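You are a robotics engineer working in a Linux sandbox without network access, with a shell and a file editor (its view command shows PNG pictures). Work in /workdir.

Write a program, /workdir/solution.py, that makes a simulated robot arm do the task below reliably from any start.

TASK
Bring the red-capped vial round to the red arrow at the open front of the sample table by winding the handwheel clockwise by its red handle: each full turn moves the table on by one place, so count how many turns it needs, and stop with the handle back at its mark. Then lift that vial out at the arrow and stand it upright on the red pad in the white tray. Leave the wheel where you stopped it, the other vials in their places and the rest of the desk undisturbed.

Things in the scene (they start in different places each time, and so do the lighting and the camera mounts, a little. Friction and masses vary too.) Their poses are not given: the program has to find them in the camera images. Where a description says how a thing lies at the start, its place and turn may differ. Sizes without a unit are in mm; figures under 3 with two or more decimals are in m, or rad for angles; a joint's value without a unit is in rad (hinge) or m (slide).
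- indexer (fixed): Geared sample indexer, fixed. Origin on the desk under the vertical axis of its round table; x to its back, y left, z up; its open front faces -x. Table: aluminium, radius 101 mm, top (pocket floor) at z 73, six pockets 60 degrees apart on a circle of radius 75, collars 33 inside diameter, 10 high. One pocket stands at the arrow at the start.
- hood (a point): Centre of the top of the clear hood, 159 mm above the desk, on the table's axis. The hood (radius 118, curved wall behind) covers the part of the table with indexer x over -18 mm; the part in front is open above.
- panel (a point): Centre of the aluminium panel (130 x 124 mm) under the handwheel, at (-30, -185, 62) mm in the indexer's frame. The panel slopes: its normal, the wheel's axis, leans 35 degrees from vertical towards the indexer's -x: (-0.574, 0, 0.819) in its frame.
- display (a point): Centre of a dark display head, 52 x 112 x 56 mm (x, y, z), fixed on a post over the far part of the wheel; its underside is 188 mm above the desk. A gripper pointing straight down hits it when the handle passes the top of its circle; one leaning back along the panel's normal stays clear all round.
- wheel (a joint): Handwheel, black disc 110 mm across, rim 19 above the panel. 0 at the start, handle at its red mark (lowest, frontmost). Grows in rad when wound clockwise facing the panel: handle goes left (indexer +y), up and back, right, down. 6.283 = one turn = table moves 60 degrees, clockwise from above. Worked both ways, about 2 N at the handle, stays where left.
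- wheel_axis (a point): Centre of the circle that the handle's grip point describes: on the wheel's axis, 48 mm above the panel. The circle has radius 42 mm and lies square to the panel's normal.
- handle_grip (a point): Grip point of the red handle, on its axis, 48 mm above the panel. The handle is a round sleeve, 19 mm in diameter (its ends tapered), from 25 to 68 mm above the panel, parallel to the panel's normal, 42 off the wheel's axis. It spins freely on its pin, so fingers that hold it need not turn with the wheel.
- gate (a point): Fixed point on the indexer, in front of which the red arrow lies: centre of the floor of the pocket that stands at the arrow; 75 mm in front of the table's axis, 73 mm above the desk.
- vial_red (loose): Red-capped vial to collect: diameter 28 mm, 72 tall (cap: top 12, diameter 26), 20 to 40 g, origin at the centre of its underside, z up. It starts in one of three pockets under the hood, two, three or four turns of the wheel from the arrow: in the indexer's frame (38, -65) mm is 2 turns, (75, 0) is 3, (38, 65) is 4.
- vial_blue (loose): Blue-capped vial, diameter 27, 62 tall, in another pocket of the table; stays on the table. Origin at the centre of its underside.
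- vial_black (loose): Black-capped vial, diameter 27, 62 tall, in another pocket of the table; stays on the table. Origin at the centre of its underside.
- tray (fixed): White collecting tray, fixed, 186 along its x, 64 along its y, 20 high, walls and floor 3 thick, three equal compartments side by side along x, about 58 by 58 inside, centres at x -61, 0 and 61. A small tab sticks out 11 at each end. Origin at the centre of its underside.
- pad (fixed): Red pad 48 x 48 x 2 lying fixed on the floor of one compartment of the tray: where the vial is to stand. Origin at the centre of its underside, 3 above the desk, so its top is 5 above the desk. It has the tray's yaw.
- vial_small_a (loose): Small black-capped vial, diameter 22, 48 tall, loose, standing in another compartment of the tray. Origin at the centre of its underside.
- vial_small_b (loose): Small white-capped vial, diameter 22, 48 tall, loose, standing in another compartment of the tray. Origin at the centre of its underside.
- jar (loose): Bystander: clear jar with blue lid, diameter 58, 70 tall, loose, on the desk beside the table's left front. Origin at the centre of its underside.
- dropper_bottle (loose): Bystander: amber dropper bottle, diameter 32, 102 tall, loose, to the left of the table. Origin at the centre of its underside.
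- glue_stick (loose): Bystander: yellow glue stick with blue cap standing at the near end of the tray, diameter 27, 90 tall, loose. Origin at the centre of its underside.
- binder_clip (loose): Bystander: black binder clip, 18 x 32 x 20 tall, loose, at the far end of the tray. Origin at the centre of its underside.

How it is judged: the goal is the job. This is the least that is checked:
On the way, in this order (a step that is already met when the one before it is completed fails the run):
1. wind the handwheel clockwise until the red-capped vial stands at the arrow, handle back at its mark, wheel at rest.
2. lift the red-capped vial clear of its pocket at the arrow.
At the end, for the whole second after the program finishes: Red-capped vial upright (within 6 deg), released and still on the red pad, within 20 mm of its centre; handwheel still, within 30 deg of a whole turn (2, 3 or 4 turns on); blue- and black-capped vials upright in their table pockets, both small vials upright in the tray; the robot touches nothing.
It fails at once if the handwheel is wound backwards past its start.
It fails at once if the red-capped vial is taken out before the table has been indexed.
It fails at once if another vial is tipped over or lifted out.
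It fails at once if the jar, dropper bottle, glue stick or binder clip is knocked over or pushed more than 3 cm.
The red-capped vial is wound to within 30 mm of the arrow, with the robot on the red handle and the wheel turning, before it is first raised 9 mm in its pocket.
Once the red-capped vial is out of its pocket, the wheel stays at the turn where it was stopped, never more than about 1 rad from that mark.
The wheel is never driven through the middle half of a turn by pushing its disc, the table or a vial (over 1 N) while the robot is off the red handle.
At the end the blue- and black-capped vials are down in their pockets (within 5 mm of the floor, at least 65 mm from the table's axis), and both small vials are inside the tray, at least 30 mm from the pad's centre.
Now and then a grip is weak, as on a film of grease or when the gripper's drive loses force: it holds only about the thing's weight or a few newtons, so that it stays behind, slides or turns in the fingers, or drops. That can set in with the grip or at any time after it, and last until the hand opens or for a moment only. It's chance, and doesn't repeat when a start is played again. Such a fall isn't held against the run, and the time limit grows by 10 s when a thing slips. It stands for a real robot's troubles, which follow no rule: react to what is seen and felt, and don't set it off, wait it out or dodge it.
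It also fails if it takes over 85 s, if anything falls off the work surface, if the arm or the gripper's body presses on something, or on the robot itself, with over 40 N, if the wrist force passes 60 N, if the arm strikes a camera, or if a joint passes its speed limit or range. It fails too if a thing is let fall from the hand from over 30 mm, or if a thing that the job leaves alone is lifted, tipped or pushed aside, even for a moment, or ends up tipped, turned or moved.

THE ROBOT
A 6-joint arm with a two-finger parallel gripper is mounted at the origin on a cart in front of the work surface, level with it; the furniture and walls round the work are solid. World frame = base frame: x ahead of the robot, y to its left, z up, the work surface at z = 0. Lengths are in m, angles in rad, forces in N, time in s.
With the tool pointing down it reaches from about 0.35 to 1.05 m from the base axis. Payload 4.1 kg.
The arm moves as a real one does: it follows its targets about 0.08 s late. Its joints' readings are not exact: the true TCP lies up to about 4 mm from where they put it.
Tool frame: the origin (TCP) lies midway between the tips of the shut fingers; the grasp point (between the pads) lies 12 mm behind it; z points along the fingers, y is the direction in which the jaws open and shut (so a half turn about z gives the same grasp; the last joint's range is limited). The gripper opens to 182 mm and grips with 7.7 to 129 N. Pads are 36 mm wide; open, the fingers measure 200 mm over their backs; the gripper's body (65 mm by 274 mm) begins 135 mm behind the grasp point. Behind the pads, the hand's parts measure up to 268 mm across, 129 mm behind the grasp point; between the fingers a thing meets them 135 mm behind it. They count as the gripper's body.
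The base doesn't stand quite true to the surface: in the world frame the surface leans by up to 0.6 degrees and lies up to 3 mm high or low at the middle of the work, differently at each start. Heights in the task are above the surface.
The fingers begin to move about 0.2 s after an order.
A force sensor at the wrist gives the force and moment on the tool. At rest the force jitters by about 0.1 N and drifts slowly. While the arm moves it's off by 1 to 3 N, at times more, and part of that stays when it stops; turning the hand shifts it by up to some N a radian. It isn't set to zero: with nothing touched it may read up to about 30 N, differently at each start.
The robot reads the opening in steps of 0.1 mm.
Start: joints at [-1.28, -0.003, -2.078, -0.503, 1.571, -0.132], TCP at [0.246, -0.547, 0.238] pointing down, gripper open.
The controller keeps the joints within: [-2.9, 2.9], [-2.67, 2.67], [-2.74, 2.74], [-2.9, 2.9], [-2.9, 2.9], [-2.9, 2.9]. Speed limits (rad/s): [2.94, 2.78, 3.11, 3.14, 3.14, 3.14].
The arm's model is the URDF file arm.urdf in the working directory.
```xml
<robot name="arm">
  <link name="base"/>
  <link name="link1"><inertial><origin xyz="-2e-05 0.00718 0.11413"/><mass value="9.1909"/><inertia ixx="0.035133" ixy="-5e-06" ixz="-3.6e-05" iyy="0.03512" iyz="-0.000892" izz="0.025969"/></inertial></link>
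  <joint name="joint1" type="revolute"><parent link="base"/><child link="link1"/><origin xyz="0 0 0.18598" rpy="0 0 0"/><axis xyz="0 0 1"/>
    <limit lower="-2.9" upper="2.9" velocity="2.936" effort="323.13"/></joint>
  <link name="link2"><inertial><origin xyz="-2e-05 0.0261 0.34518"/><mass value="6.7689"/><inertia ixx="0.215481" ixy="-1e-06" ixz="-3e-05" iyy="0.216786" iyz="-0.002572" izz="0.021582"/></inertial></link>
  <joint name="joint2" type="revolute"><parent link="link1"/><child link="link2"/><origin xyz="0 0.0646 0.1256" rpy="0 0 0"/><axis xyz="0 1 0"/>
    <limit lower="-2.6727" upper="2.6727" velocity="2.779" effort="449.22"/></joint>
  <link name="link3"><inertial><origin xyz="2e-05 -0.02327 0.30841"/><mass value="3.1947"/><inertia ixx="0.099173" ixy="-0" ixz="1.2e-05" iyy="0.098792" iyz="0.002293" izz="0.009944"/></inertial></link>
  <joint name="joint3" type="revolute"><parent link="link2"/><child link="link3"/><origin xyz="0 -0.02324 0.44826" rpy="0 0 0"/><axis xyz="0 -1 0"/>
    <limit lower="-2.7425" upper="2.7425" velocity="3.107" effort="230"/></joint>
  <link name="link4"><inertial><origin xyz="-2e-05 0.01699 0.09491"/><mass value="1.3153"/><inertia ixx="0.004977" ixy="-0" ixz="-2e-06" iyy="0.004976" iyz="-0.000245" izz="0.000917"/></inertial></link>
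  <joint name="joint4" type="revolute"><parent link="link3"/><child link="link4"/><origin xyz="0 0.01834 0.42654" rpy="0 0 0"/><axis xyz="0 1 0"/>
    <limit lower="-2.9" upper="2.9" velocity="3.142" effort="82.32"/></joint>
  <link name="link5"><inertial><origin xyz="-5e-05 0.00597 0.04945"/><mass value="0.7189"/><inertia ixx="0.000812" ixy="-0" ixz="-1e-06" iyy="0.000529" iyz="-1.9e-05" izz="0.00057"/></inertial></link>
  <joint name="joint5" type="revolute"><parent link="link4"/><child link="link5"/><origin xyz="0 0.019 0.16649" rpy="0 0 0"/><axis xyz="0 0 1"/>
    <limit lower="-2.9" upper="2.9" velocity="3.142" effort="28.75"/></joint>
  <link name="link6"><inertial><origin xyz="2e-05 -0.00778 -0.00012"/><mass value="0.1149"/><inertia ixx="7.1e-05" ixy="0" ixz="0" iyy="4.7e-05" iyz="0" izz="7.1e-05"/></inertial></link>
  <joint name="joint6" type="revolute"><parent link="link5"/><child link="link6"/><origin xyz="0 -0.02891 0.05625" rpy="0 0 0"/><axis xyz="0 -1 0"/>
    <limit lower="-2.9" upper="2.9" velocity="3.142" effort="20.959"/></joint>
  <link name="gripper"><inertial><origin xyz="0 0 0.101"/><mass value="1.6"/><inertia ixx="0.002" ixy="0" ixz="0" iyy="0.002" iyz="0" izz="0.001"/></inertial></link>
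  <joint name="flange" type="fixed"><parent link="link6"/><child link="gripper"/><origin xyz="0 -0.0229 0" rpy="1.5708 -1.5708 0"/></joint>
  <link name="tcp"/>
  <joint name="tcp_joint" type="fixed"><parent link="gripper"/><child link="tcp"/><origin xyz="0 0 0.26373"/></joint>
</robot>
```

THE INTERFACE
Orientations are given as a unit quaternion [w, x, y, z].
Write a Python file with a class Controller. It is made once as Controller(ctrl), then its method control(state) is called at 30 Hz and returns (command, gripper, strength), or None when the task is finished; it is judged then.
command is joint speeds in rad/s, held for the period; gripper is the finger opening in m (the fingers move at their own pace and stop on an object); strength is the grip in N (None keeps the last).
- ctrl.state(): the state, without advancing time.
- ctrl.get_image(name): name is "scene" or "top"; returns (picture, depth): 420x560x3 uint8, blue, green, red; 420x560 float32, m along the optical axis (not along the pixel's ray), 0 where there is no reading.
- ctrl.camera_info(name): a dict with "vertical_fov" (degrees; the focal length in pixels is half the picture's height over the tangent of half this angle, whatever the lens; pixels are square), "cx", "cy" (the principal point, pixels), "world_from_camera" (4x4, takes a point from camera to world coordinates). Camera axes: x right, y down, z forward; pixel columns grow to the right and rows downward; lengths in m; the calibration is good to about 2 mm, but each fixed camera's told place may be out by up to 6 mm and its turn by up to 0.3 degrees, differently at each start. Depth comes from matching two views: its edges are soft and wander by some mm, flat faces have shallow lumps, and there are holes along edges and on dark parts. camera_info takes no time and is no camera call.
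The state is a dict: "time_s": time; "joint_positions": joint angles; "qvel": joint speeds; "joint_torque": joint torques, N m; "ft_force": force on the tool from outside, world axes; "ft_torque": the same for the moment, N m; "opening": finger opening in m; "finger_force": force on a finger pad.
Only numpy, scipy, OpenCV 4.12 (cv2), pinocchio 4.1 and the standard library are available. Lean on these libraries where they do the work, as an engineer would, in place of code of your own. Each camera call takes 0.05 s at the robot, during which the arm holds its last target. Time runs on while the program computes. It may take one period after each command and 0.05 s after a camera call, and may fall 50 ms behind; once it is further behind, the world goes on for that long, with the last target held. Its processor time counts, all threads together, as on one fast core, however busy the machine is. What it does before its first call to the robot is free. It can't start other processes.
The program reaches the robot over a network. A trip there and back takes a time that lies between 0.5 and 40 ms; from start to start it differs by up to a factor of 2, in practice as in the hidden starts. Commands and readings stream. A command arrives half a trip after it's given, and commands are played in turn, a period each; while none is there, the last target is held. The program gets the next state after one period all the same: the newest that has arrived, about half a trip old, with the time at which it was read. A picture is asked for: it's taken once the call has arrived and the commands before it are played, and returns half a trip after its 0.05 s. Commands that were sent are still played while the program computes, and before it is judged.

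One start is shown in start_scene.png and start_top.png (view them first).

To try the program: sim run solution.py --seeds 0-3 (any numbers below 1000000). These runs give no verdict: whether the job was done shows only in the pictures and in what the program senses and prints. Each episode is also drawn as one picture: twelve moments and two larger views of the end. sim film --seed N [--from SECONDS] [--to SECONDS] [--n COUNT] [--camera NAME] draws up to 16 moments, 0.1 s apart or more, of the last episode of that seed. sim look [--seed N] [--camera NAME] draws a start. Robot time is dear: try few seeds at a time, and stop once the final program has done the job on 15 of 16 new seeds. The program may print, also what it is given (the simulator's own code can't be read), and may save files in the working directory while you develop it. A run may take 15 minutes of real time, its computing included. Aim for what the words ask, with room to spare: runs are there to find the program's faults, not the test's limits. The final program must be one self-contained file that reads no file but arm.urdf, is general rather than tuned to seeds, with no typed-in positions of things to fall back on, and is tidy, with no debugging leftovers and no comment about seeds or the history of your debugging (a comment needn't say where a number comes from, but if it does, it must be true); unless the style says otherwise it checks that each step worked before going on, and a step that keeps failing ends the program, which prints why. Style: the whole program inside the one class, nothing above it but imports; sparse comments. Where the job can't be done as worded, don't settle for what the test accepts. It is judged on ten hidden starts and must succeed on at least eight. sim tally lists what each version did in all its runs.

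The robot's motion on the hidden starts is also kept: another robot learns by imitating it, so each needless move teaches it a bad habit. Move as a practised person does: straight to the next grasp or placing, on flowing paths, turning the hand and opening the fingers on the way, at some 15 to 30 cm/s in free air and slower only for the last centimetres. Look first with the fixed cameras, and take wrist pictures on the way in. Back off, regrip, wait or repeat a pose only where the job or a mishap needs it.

View /workdir/start_scene.png

View /workdir/start_top.png

```bash
cd /workdir; ls -la; cat arm.urdf | head -50; sim --help; sim run --help; sim look --help; sim film --help; nproc; python3 -c "import matplotlib; print(matplotlib.__version__)"
```

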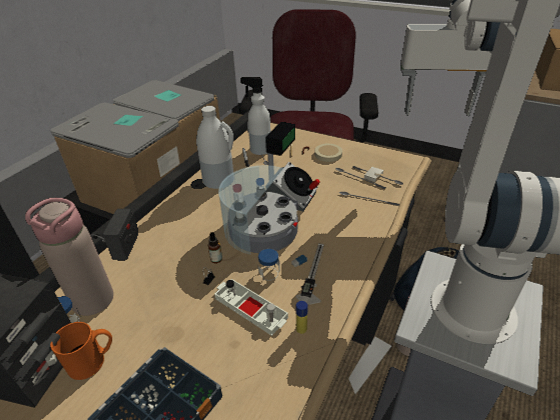

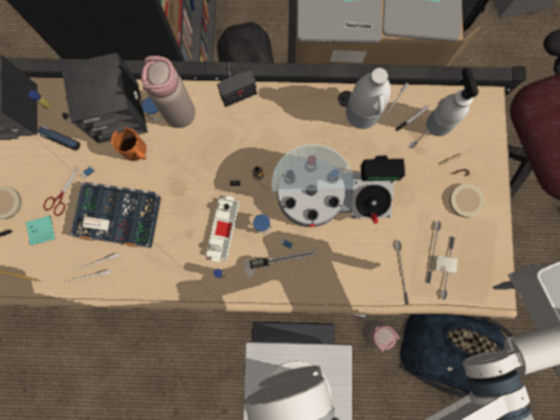

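```text
total 672
drwxr-xr-x  3 agent agent   4096 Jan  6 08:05 .
drwxr-xr-x 23 root  root    4096 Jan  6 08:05 ..
-rw-r--r--  1 agent agent   3058 Jan  1  1970 arm.urdf
drwxr-xr-x  2 agent agent   4096 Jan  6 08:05 pics
-rw-r--r--  1 agent agent 373343 Jan  1  1970 start_scene.png
-rw-r--r--  1 agent agent 294249 Jan  1  1970 start_top.png
<robot name="arm">
  <link name="base"/>
  <link name="link1"><inertial><origin xyz="-2e-05 0.00718 0.11413"/><mass value="9.1909"/><inertia ixx="0.035133" ixy="-5e-06" ixz="-3.6e-05" iyy="0.03512" iyz="-0.000892" izz="0.025969"/></inertial></link>
  <joint name="joint1" type="revolute"><parent link="base"/><child link="link1"/><origin xyz="0 0 0.18598" rpy="0 0 0"/><axis xyz="0 0 1"/>
    <limit lower="-2.9" upper="2.9" velocity="2.936" effort="323.13"/></joint>
  <link name="link2"><inertial><origin xyz="-2e-05 0.0261 0.34518"/><mass value="6.7689"/><inertia ixx="0.215481" ixy="-1e-06" ixz="-3e-05" iyy="0.216786" iyz="-0.002572" izz="0.021582"/></inertial></link>
  <joint name="joint2" type="revolute"><parent link="link1"/><child link="link2"/><origin xyz="0 0.0646 0.1256" rpy="0 0 0"/><axis xyz="0 1 0"/>
    <limit lower="-2.6727" upper="2.6727" velocity="2.779" effort="449.22"/></joint>
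  <link name="link3"><inertial><origin xyz="2e-05 -0.02327 0.30841"/><mass value="3.1947"/><inertia ixx="0.099173" ixy="-0" ixz="1.2e-05" iyy="0.098792" iyz="0.002293" izz="0.009944"/></inertial></link>
  <joint name="joint3" type="revolute"><parent link="link2"/><child link="link3"/><origin xyz="0 -0.02324 0.44826" rpy="0 0 0"/><axis xyz="0 -1 0"/>
    <limit lower="-2.7425" upper="2.7425" velocity="3.107" effort="230"/></joint>
  <link name="link4"><inertial><origin xyz="-2e-05 0.01699 0.09491"/><mass value="1.3153"/><inertia ixx="0.004977" ixy="-0" ixz="-2e-06" iyy="0.004976" iyz="-0.000245" izz="0.000917"/></inertial></link>
  <joint name="joint4" type="revolute"><parent link="link3"/><child link="link4"/><origin xyz="0 0.01834 0.42654" rpy="0 0 0"/><axis xyz="0 1 0"/>
    <limit lower="-2.9" upper="2.9" velocity="3.142" effort="82.32"/></joint>
  <link name="link5"><inertial><origin xyz="-5e-05 0.00597 0.04945"/><mass value="0.7189"/><inertia ixx="0.000812" ixy="-0" ixz="-1e-06" iyy="0.000529" iyz="-1.9e-05" izz="0.00057"/></inertial></link>
  <joint name="joint5" type="revolute"><parent link="link4"/><child link="link5"/><origin xyz="0 0.019 0.16649" rpy="0 0 0"/><axis xyz="0 0 1"/>
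    <limit lower="-2.9" upper="2.9" velocity="3.142" effort="28.75"/></joint>
  <link name="link6"><inertial><origin xyz="2e-05 -0.00778 -0.00012"/><mass value="0.1149"/><inertia ixx="7.1e-05" ixy="0" ixz="0" iyy="4.7e-05" iyz="0" izz="7.1e-05"/></inertial></link>
  <joint name="joint6" type="revolute"><parent link="link5"/><child link="link6"/><origin xyz="0 -0.02891 0.05625" rpy="0 0 0"/><axis xyz="0 -1 0"/>
    <limit lower="-2.9" upper="2.9" velocity="3.142" effort="20.959"/></joint>
  <link name="gripper"><inertial><origin xyz="0 0 0.101"/><mass value="1.6"/><inertia ixx="0.002" ixy="0" ixz="0" iyy="0.002" iyz="0" izz="0.001"/></inertial></link>
  <joint name="flange" type="fixed"><parent link="link6"/><child link="gripper"/><origin xyz="0 -0.0229 0" rpy="1.5708 -1.5708 0"/></joint>
  <link name="tcp"/>
  <joint name="tcp_joint" type="fixed"><parent link="gripper"/><child link="tcp"/><origin xyz="0 0 0.26373"/></joint>
</robot>usage: sim [-h] {run,look,film,tally} ...

positional arguments:
  {run,look,film,tally}

options:
  -h, --help            show this help message and exit
usage: sim run [-h] [--seeds SEEDS] [--film] program

positional arguments:
  program

options:
  -h, --help     show this help message and exit
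  --seeds SEEDS
  --film
usage: sim look [-h] [--seed SEED] [--camera CAMERA]

options:
  -h, --help       show this help message and exit
  --seed SEED
  --camera CAMERA
usage: sim film [-h] [--seed SEED] [--from START] [--to STOP] [--n N]
                [--camera CAMERA]

options:
  -h, --help       show this help message and exit
  --seed SEED
  --from START
  --to STOP
  --n N
  --camera CAMERA
4
Traceback (most recent call last):
  File "<string>", line 1, in <module>
    import matplotlib; print(matplotlib.__version__)
    ^^^^^^^^^^^^^^^^^
ModuleNotFoundError: No module named 'matplotlib'
```

```bash
cd /workdir; mkdir -p dev data; cat > dev/grab.py <<'E'
import numpy as np, pickle, os, time
class Controller:
    def __init__(self, ctrl):
        self.c=ctrl
    def control(self, s):
        d={'state':s}
        for n in ('top','scene'):
            d[n]=[self.c.get_image(n) for _ in range(2)]
            d[n+'_info']=self.c.camera_info(n)
        k=len(os.listdir('/workdir/data'))
        pickle.dump(d,open('/workdir/data/g_%d.pkl'%int(time.time()*1000),'wb'))
        print(s); print(d['top_info'],d['scene_info'])
        return None
E
time sim run dev/grab.py --seeds 0-7; ls -la data pics
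```

```text
seed 0: ran (1.51 s)
  peaks (forces smoothed over 0.04 s; joint_speed as a share of its limit): {'wrist_N': 0.04, 'joint_speed': 0.0}
  printed:
    {'time_s': 0.0, 'joint_positions': array([-1.27951549, -0.00296705, -2.07832315, -0.50315494,  1.57079902,
           -0.13154547]), 'qvel': array([ 0.00058553, -0.00045068, -0.00106759, -0.00172044, -0.00119332,
            0.0003289 ]), 'joint_torque': array([-8.77982614e-02, -3.97063253e+01,  3.72924120e+01, -6.46501985e+00,
            3.69363508e-03,  1.33382659e-03]), 'ft_force': array([ 3.09444085,  5.75234402, -9.6227258 ]), 'ft_torque': array([ 0.18054578, -0.01376064,  0.0505743 ]), 'finger_force': 0.0, 'opening': 0.182192}
    {'vertical_fov': 47.94377990145914, 'cx': 277.0883477194245, 'cy': 214.8187240904116, 'world_from_camera': array([[ 0.00262901, -0.98942078,  0.1450504 ,  0.32421717],
           [-0.99999057, -0.0020998 ,  0.00380149,  0.06489046],
           [-0.00345669, -0.14505902, -0.98941697,  1.44798786],
           [ 0.        ,  0.        ,  0.        ,  1.        ]])} {'vertical_fov': 52.73136229846219, 'cx': 281.89132367238335, 'cy': 213.3981677425068, 'world_from_camera': array([[-0.8928231 , -0.27351724,  0.35784804,  0.09392387],
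           [-0.44988704,  0.57973747, -0.67934241,  0.77498495],
           [-0.02164606, -0.7675238 , -0.64065487,  0.83659347],
           [ 0.        ,  0.        ,  0.        ,  1.        ]])}
seed 1: ran (1.51 s)
  peaks (forces smoothed over 0.04 s; joint_speed as a share of its limit): {'wrist_N': 0.03, 'joint_speed': 0.0}
  printed:
    {'time_s': 0.0, 'joint_positions': array([-1.27950073, -0.00294557, -2.07835195, -0.50317791,  1.57080021,
           -0.13148892]), 'qvel': array([-0.0003385 ,  0.00016963, -0.00060245, -0.00040932,  0.00110399,
            0.00078046]), 'joint_torque': array([ 2.21723398e-01, -3.98953753e+01,  2.86379428e+01, -6.45544253e+00,
            2.91869634e-02,  3.19632831e-03]), 'ft_force': array([ 0.80269833, -5.62303188, -2.48510451]), 'ft_torque': array([0.01872193, 0.00621624, 0.00292926]), 'finger_force': 0.0, 'opening': 0.182192}
    {'vertical_fov': 47.94377990145914, 'cx': 277.0883477194245, 'cy': 214.8187240904116, 'world_from_camera': array([[-0.01914197, -0.9934541 ,  0.11261674,  0.33567748],
           [-0.99980402,  0.01845101, -0.00717469,  0.0630484 ],
           [ 0.00504983, -0.112732  , -0.9936126 ,  1.44203227],
           [ 0.        ,  0.        ,  0.        ,  1.        ]])} {'vertical_fov': 52.73136229846219, 'cx': 281.89132367238335, 'cy': 213.3981677425068, 'world_from_camera': array([[-0.8691731 , -0.32004177,  0.37697663,  0.11685504],
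           [-0.49449635,  0.55728734, -0.66701138,  0.79847147],
           [ 0.0033872 , -0.76616192, -0.64263865,  0.83519209],
           [ 0.        ,  0.        ,  0.        ,  1.        ]])}
seed 2: ran (1.51 s)
  peaks (forces smoothed over 0.04 s; joint_speed as a share of its limit): {'wrist_N': 0.03, 'joint_speed': 0.0}
  printed:
    {'time_s': 0.0, 'joint_positions': array([-1.27946407, -0.00294723, -2.07833946, -0.5031587 ,  1.57078293,
           -0.13147212]), 'qvel': array([-0.00040167, -0.00053945,  0.00087483,  0.00078232,  0.00085427,
           -0.00097868]), 'joint_torque': array([-1.65322434e-01, -3.96743054e+01,  3.73064717e+01, -6.46533849e+00,
           -1.05966936e-03, -2.74599245e-03]), 'ft_force': array([-0.23310824, -2.02831542, -8.29499593]), 'ft_torque': array([ 0.05764669, -0.12121672,  0.02903389]), 'finger_force': 0.0, 'opening': 0.182192}
    {'vertical_fov': 47.94377990145914, 'cx': 277.0883477194245, 'cy': 214.8187240904116, 'world_from_camera': array([[-0.02916793, -0.98929016,  0.14301819,  0.30742949],
           [-0.99947738,  0.03085976,  0.00962514,  0.04454138],
           [-0.01393556, -0.1426627 , -0.98967326,  1.46861243],
           [ 0.        ,  0.        ,  0.        ,  1.        ]])} {'vertical_fov': 52.73136229846219, 'cx': 281.89132367238335, 'cy': 213.3981677425068, 'world_from_camera': array([[-0.87468843, -0.31085435,  0.37187327,  0.08763476],
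           [-0.48467485,  0.56608633, -0.66681074,  0.77350081],
           [-0.00323135, -0.76348926, -0.64581244,  0.84209529],
           [ 0.        ,  0.        ,  0.        ,  1.        ]])}
seed 3: ran (1.51 s)
  peaks (forces smoothed over 0.04 s; joint_speed as a share of its limit): {'wrist_N': 0.03, 'joint_speed': 0.0}
  printed:
    {'time_s': 0.0, 'joint_positions': array([-1.27948219, -0.00294744, -2.07835872, -0.50316173,  1.57083809,
           -0.13150038]), 'qvel': array([-0.00045348,  0.00057432, -0.0004648 ,  0.00104261, -0.00022819,
           -0.00066301]), 'joint_torque': array([-2.89702592e-01, -4.00108711e+01,  3.71886540e+01, -6.44690256e+00,
           -1.43843833e-02, -5.65591070e-04]), 'ft_force': array([2.75744535, 0.08635806, 0.44784317]), 'ft_torque': array([-0.00799119, -0.03529748,  0.02641364]), 'finger_force': 0.0, 'opening': 0.182192}
    {'vertical_fov': 47.94377990145914, 'cx': 277.0883477194245, 'cy': 214.8187240904116, 'world_from_camera': array([[-0.0123611 , -0.9903532 ,  0.13801357,  0.31074683],
           [-0.99989725,  0.01324443,  0.00548373,  0.05009788],
           [-0.00725874, -0.13793161, -0.99041516,  1.46028691],
           [ 0.        ,  0.        ,  0.        ,  1.        ]])} {'vertical_fov': 52.73136229846219, 'cx': 281.89132367238335, 'cy': 213.3981677425068, 'world_from_camera': array([[-0.867275  , -0.32244893,  0.37928982,  0.0903276 ],
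           [-0.49777409,  0.55032699, -0.67034406,  0.78858748],
           [ 0.0074183 , -0.77017329, -0.63779156,  0.83836656],
           [ 0.        ,  0.        ,  0.        ,  1.        ]])}
seed 4: ran (1.52 s)
  peaks (forces smoothed over 0.04 s; joint_speed as a share of its limit): {'wrist_N': 0.04, 'joint_speed': 0.0}
  printed:
    {'time_s': 0.0, 'joint_positions': array([-1.27949533, -0.00294358, -2.0783436 , -0.50314408,  1.57080571,
           -0.13150155]), 'qvel': array([-3.17309376e-05,  2.88259093e-04, -5.96587519e-04, -3.67259899e-04,
           -6.46263477e-04,  4.51860243e-04]), 'joint_torque': array([ 1.81140940e-01, -4.00014226e+01,  2.86086370e+01, -6.45043879e+00,
            1.79279416e-02, -2.26200521e-03]), 'ft_force': array([-6.97317099, -0.67186648, -2.05832604]), 'ft_torque': array([-0.0315718 ,  0.18969732,  0.05632201]), 'finger_force': 0.0, 'opening': 0.182192}
    {'vertical_fov': 47.94377990145914, 'cx': 277.0883477194245, 'cy': 214.8187240904116, 'world_from_camera': array([[-0.03265091, -0.98943494,  0.14125304,  0.33438502],
           [-0.99944784,  0.03145157, -0.01071549,  0.0630043 ],
           [ 0.00615966, -0.14152491, -0.98991553,  1.44131483],
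           [ 0.        ,  0.        ,  0.        ,  1.        ]])} {'vertical_fov': 52.73136229846219, 'cx': 281.89132367238335, 'cy': 213.3981677425068, 'world_from_camera': array([[-0.87527991, -0.32049881,  0.3621679 ,  0.11019228],
           [-0.48344745,  0.56004752, -0.67277436,  0.80332759],
           [ 0.01279215, -0.76395503, -0.64514268,  0.85814473],
           [ 0.        ,  0.        ,  0.        ,  1.        ]])}
seed 5: ran (1.51 s)
  peaks (forces smoothed over 0.04 s; joint_speed as a share of its limit): {'wrist_N': 0.02, 'joint_speed': 0.0}
  printed:
    {'time_s': 0.0, 'joint_positions': array([-1.27948356, -0.00297082, -2.07835173, -0.50319318,  1.57081415,
           -0.13152867]), 'qvel': array([ 2.81379617e-04,  1.25384153e-03, -3.21083362e-04, -6.93968668e-04,
            4.43985554e-04, -9.31546096e-06]), 'joint_torque': array([-1.41861574e-01, -3.95695989e+01,  3.73416046e+01, -6.46706526e+00,
           -2.21521466e-03,  1.62397874e-03]), 'ft_force': array([ 1.23513462, -6.73636589, -1.34652235]), 'ft_torque': array([-0.46808984, -0.05062806, -0.18373298]), 'finger_force': 0.0, 'opening': 0.182192}
    {'vertical_fov': 47.94377990145914, 'cx': 277.0883477194245, 'cy': 214.8187240904116, 'world_from_camera': array([[-0.01972062, -0.98810555,  0.15250743,  0.30062549],
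           [-0.99977804,  0.02062047,  0.00432081,  0.04804517],
           [-0.0074142 , -0.15238837, -0.98829288,  1.4664924 ],
           [ 0.        ,  0.        ,  0.        ,  1.        ]])} {'vertical_fov': 52.73136229846219, 'cx': 281.89132367238335, 'cy': 213.3981677425068, 'world_from_camera': array([[-0.86941728, -0.29779179,  0.39425073,  0.10083522],
           [-0.49389723,  0.5454392 , -0.67717177,  0.80012535],
           [-0.01338361, -0.78346418, -0.62129281,  0.83673075],
           [ 0.        ,  0.        ,  0.        ,  1.        ]])}
seed 6: ran (1.52 s)
  peaks (forces smoothed over 0.04 s; joint_speed as a share of its limit): {'wrist_N': 0.02, 'joint_speed': 0.0}
  printed:
    {'time_s': 0.0, 'joint_positions': array([-1.27952252, -0.00297177, -2.07835111, -0.5031688 ,  1.57077078,
           -0.13147572]), 'qvel': array([-0.00059517,  0.00107243,  0.00023908, -0.00011768, -0.00055406,
            0.00018698]), 'joint_torque': array([ 1.46936254e-01, -3.98049516e+01,  2.86626748e+01, -6.45626689e+00,
            2.49726552e-02,  1.44000585e-03]), 'ft_force': array([-2.92212831,  7.71687603,  0.84289275]), 'ft_torque': array([ 0.23589224,  0.10987872, -0.23841257]), 'finger_force': 0.0, 'opening': 0.182192}
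    {'vertical_fov': 47.94377990145914, 'cx': 277.0883477194245, 'cy': 214.8187240904116, 'world_from_camera': array([[ 0.02370158, -0.99111783,  0.13085752,  0.31861106],
           [-0.99971323, -0.02304993,  0.00649249,  0.03936974],
           [-0.00341856, -0.13097388, -0.99137993,  1.47197214],
           [ 0.        ,  0.        ,  0.        ,  1.        ]])} {'vertical_fov': 52.73136229846219, 'cx': 281.89132367238335, 'cy': 213.3981677425068, 'world_from_camera': array([[-0.88494025, -0.28850557,  0.36557529,  0.11763038],
           [-0.4655325 ,  0.56935872, -0.67757667,  0.80600907],
           [-0.01265884, -0.76980205, -0.63815716,  0.86166223],
           [ 0.        ,  0.        ,  0.        ,  1.        ]])}
seed 7: ran (1.51 s)
  peaks (forces smoothed over 0.04 s; joint_speed as a share of its limit): {'wrist_N': 0.03, 'joint_speed': 0.0}
  printed:
    {'time_s': 0.0, 'joint_positions': array([-1.27950614, -0.00294652, -2.07835635, -0.50320175,  1.57081249,
           -0.13152181]), 'qvel': array([-3.98852294e-04,  1.25912542e-05,  2.96740710e-04,  6.61043013e-04,
            7.71936759e-04, -8.47917983e-04]), 'joint_torque': array([-2.60346381e-01, -3.96584848e+01,  3.73074967e+01, -6.45686261e+00,
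           -1.11846677e-02, -5.25604117e-03]), 'ft_force': array([ 1.63402814, -5.40806347,  0.5756275 ]), 'ft_torque': array([-0.12087881, -0.04678637, -0.06268422]), 'finger_force': 0.0, 'opening': 0.182192}
    {'vertical_fov': 47.94377990145914, 'cx': 277.0883477194245, 'cy': 214.8187240904116, 'world_from_camera': array([[-0.01576827, -0.99102427,  0.13274888,  0.31832528],
           [-0.99972767,  0.01334212, -0.01914602,  0.05950929],
           [ 0.01720302, -0.13301463, -0.99096476,  1.43807239],
           [ 0.        ,  0.        ,  0.        ,  1.        ]])} {'vertical_fov': 52.73136229846219, 'cx': 281.89132367238335, 'cy': 213.3981677425068, 'world_from_camera': array([[-0.86969163, -0.29165414,  0.39821393,  0.07596114],
           [-0.49327619,  0.54256043, -0.67993145,  0.77956062],
           [-0.0177503 , -0.78776014, -0.61572631,  0.83209707],
           [ 0.        ,  0.        ,  0.        ,  1.        ]])}
8 run
data:
total 51496
drwxr-xr-x 2 agent agent    4096 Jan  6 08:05 .
drwxr-xr-x 5 agent agent    4096 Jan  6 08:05 ..
-rw-r--r-- 1 agent agent 6587135 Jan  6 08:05 g_1799222746750.pkl
-rw-r--r-- 1 agent agent 6587135 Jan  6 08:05 g_1799222746823.pkl
-rw-r--r-- 1 agent agent 6587135 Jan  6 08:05 g_1799222746914.pkl
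-rw-r--r-- 1 agent agent 6587135 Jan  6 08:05 g_1799222747026.pkl
-rw-r--r-- 1 agent agent 6587135 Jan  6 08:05 g_1799222758062.pkl
-rw-r--r-- 1 agent agent 6587135 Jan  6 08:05 g_1799222758317.pkl
-rw-r--r-- 1 agent agent 6587135 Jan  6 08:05 g_1799222758506.pkl
-rw-r--r-- 1 agent agent 6587135 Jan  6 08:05 g_1799222759175.pkl

pics:
total 8
drwxr-xr-x 2 agent agent 4096 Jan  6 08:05 .
drwxr-xr-x 5 agent agent 4096 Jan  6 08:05 ..

real	0m24.076s
user	0m0.027s
sys	0m0.008s
```

```bash
cd /workdir; cat > dev/v.py <<'E'
import pickle,glob,numpy as np,cv2,os
X=[0.32421717,0.33567748,0.30742949,0.31074683,0.33438502,0.30062549,0.31861106,0.31832528]
for f in glob.glob('data/g_*.pkl'):
    d=pickle.load(open(f,'rb'))
    k=int(np.argmin(abs(np.array(X)-d['top_info']['world_from_camera'][0,3])))
    os.rename(f,'data/s%d.pkl'%k)
def proj(info,P):
    T=np.linalg.inv(info['world_from_camera']);p=P@T[:3,:3].T+T[:3,3]
    f=210/np.tan(np.radians(info['vertical_fov']/2))
    return np.stack([p[...,0]/p[...,2]*f+info['cx'],p[...,1]/p[...,2]*f+info['cy']],-1)
for cam,(x0,x1,y0,y1) in (('top',(170,450,110,310)),('scene',(140,420,110,370))):
    ims=[]
    for k in range(8):
        d=pickle.load(open('data/s%d.pkl'%k,'rb'))
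        ims.append(cv2.resize(d[cam][0][0][y0:y1,x0:x1],None,fx=3,fy=3,interpolation=cv2.INTER_CUBIC))
    for j in range(2):
        i=ims[4*j:4*j+4]
        cv2.imwrite('pics/%s_%d.png'%(cam,j),np.vstack([np.hstack(i[:2]),np.hstack(i[2:])]))
E
python3 dev/v.py; ls pics; sim look --seed 0; ls pics
```

View /workdir/pics/top_0.png

View /workdir/pics/scene_0.png

```text
scene_0.png
scene_1.png
top_0.png
top_1.png
picture: /workdir/pics/look_1.png
look_1.png
scene_0.png
scene_1.png
top_0.png
top_1.png
```

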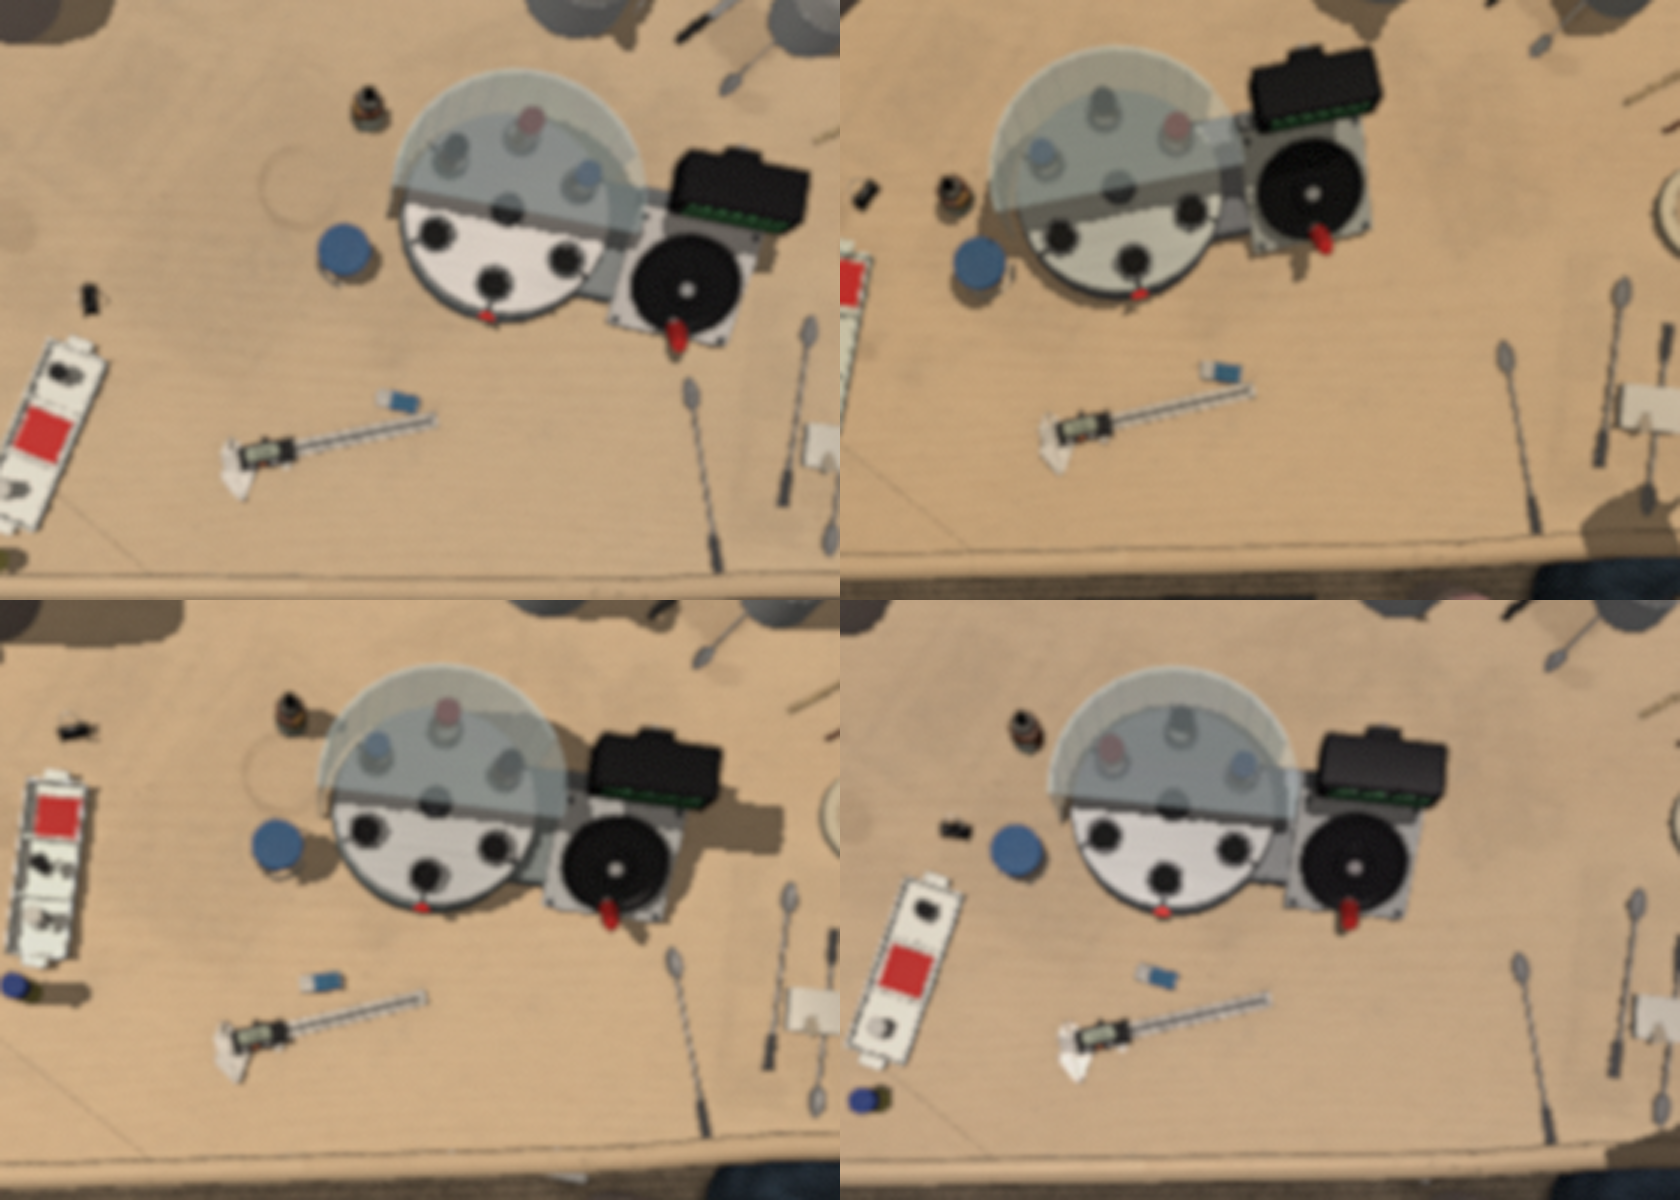

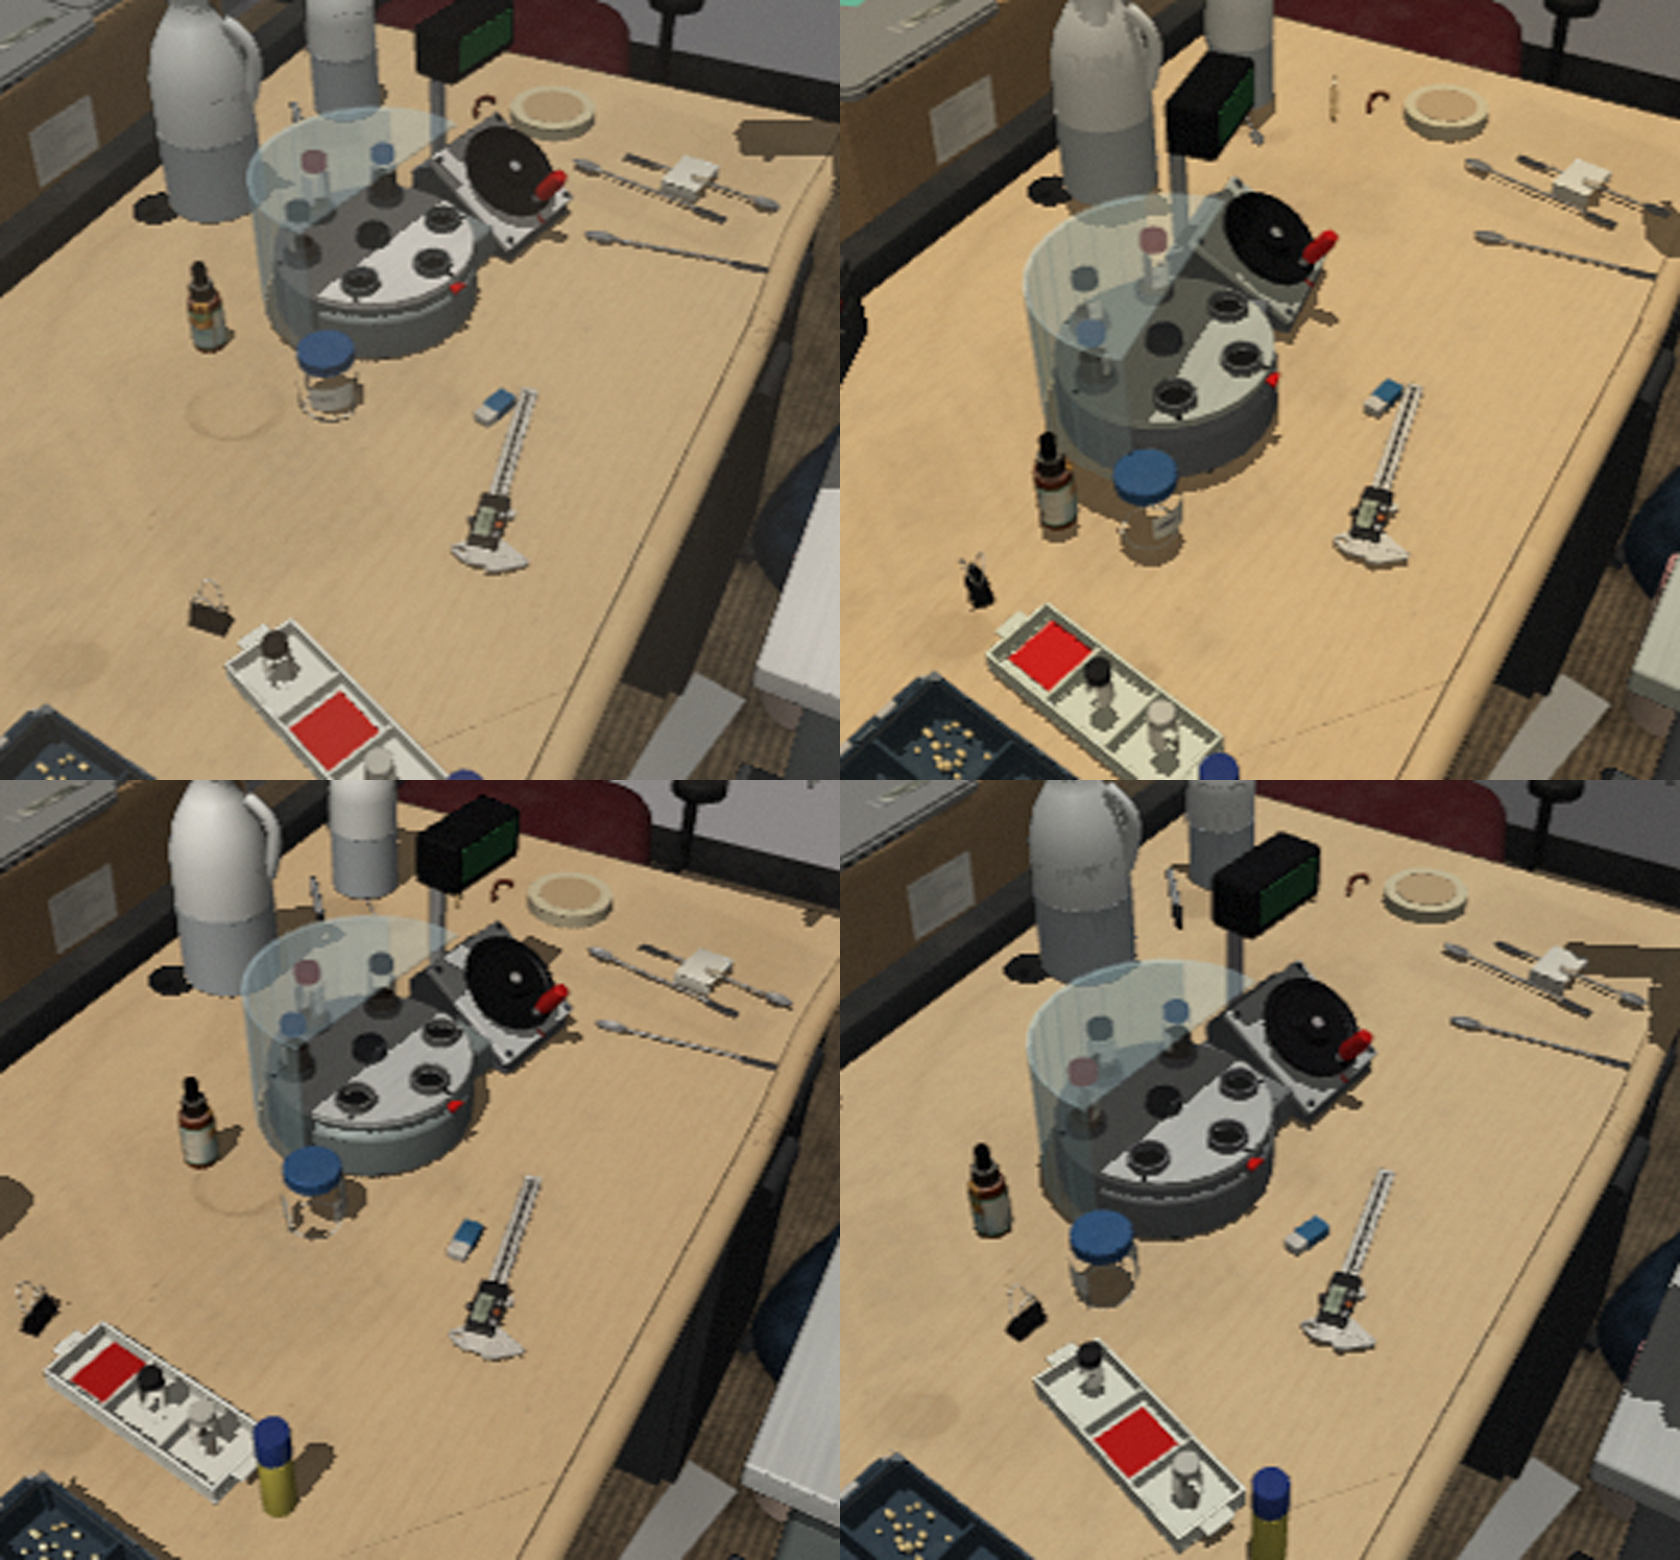

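```bash
cd /workdir; cat > dev/v2.py <<'E'
import pickle,numpy as np,cv2
def cloud(info,D):
    f=210/np.tan(np.radians(info['vertical_fov']/2));v,u=np.mgrid[:420,:560]
    p=np.stack([(u-info['cx'])/f*D,(v-info['cy'])/f*D,D],-1);T=info['world_from_camera']
    return p@T[:3,:3].T+T[:3,3]
rows=[]
for cam,(x0,x1,y0,y1) in (('top',(150,430,110,310)),('scene',(140,420,110,370))):
    ims=[]
    for k in (0,1):
        d=pickle.load(open('data/s%d.pkl'%k,'rb'))
        D=d[cam][0][1];P=cloud(d[cam+'_info'],D)
        z=cv2.applyColorMap(np.clip((P[...,2]+.02)/.28*255,0,255).astype(np.uint8),cv2.COLORMAP_TURBO);z[D==0]=0
        ims.append(cv2.resize(z[y0:y1,x0:x1],None,fx=3,fy=3,interpolation=cv2.INTER_NEAREST))
        D2=d[cam][1][1];m=(D>0)&(D2>0)
        print(cam,np.median(abs(D-D2)[m]),np.abs(d[cam][0][0].astype(int)-d[cam][1][0]).mean())
    rows.append(np.hstack(ims))
cv2.imwrite('pics/d.png',np.vstack(rows))
for k in range(8):
  d=pickle.load(open('data/s%d.pkl'%k,'rb'))
  for cam in ('top','scene'):
    D=d[cam][0][1];P=cloud(d[cam+'_info'],D)
    m=(D>0)&(abs(P[...,2])<.02)&(P[...,0]>.3)&(P[...,0]<.75)&(abs(P[...,1])<.5)
    Q=P[m]
    for t in (.01,.005,.004,.004):
        A=np.c_[Q[:,0]-.5,Q[:,1],np.ones(len(Q))];c=np.linalg.lstsq(A,Q[:,2],rcond=None)[0];r=Q[:,2]-A@c;Q=Q[abs(r)<t]
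    print(k,cam,np.round(np.degrees(c[:2]),2),round(c[2]*1e3,1),round(r.std()*1e3,2),len(Q))
E
python3 dev/v2.py
```

View /workdir/pics/d.png

View /workdir/pics/scene_1.png

View /workdir/pics/look_1.png

```text
top 0.0042972565 0.696750283446712
top 0.004201293 0.7221031746031746
scene 0.0035698116 1.5701062925170068
scene 0.0035861433 1.6107879818594104
0 top [-0.08  0.31] 5.5 2.19 21822
0 scene [-0.24  0.59] -1.3 2.07 26652
1 top [-0.66  0.31] -0.2 2.19 22110
1 scene [-0.3   0.16] -9.5 2.04 25268
2 top [0.35 0.51] 5.4 2.19 20977
2 scene [0.27 0.66] -7.9 2.0 26834
3 top [0.4  0.07] 4.5 2.17 22253
3 scene [0.76 0.06] 1.9 2.04 24919
4 top [-0.58 -0.07] 7.5 2.2 22195
4 scene [-0.5  -0.09] 6.3 2.03 23638
5 top [-0.11  0.56] -11.6 2.2 20180
5 scene [-0.17  0.48] 0.5 2.04 25468
6 top [-0.45  0.03] 5.5 2.19 21084
6 scene [-0.08  0.13] -1.4 2.02 24050
7 top [0.48 0.55] 0.0 2.18 21534
7 scene [0.13 0.6 ] -3.2 2.09 22047
```

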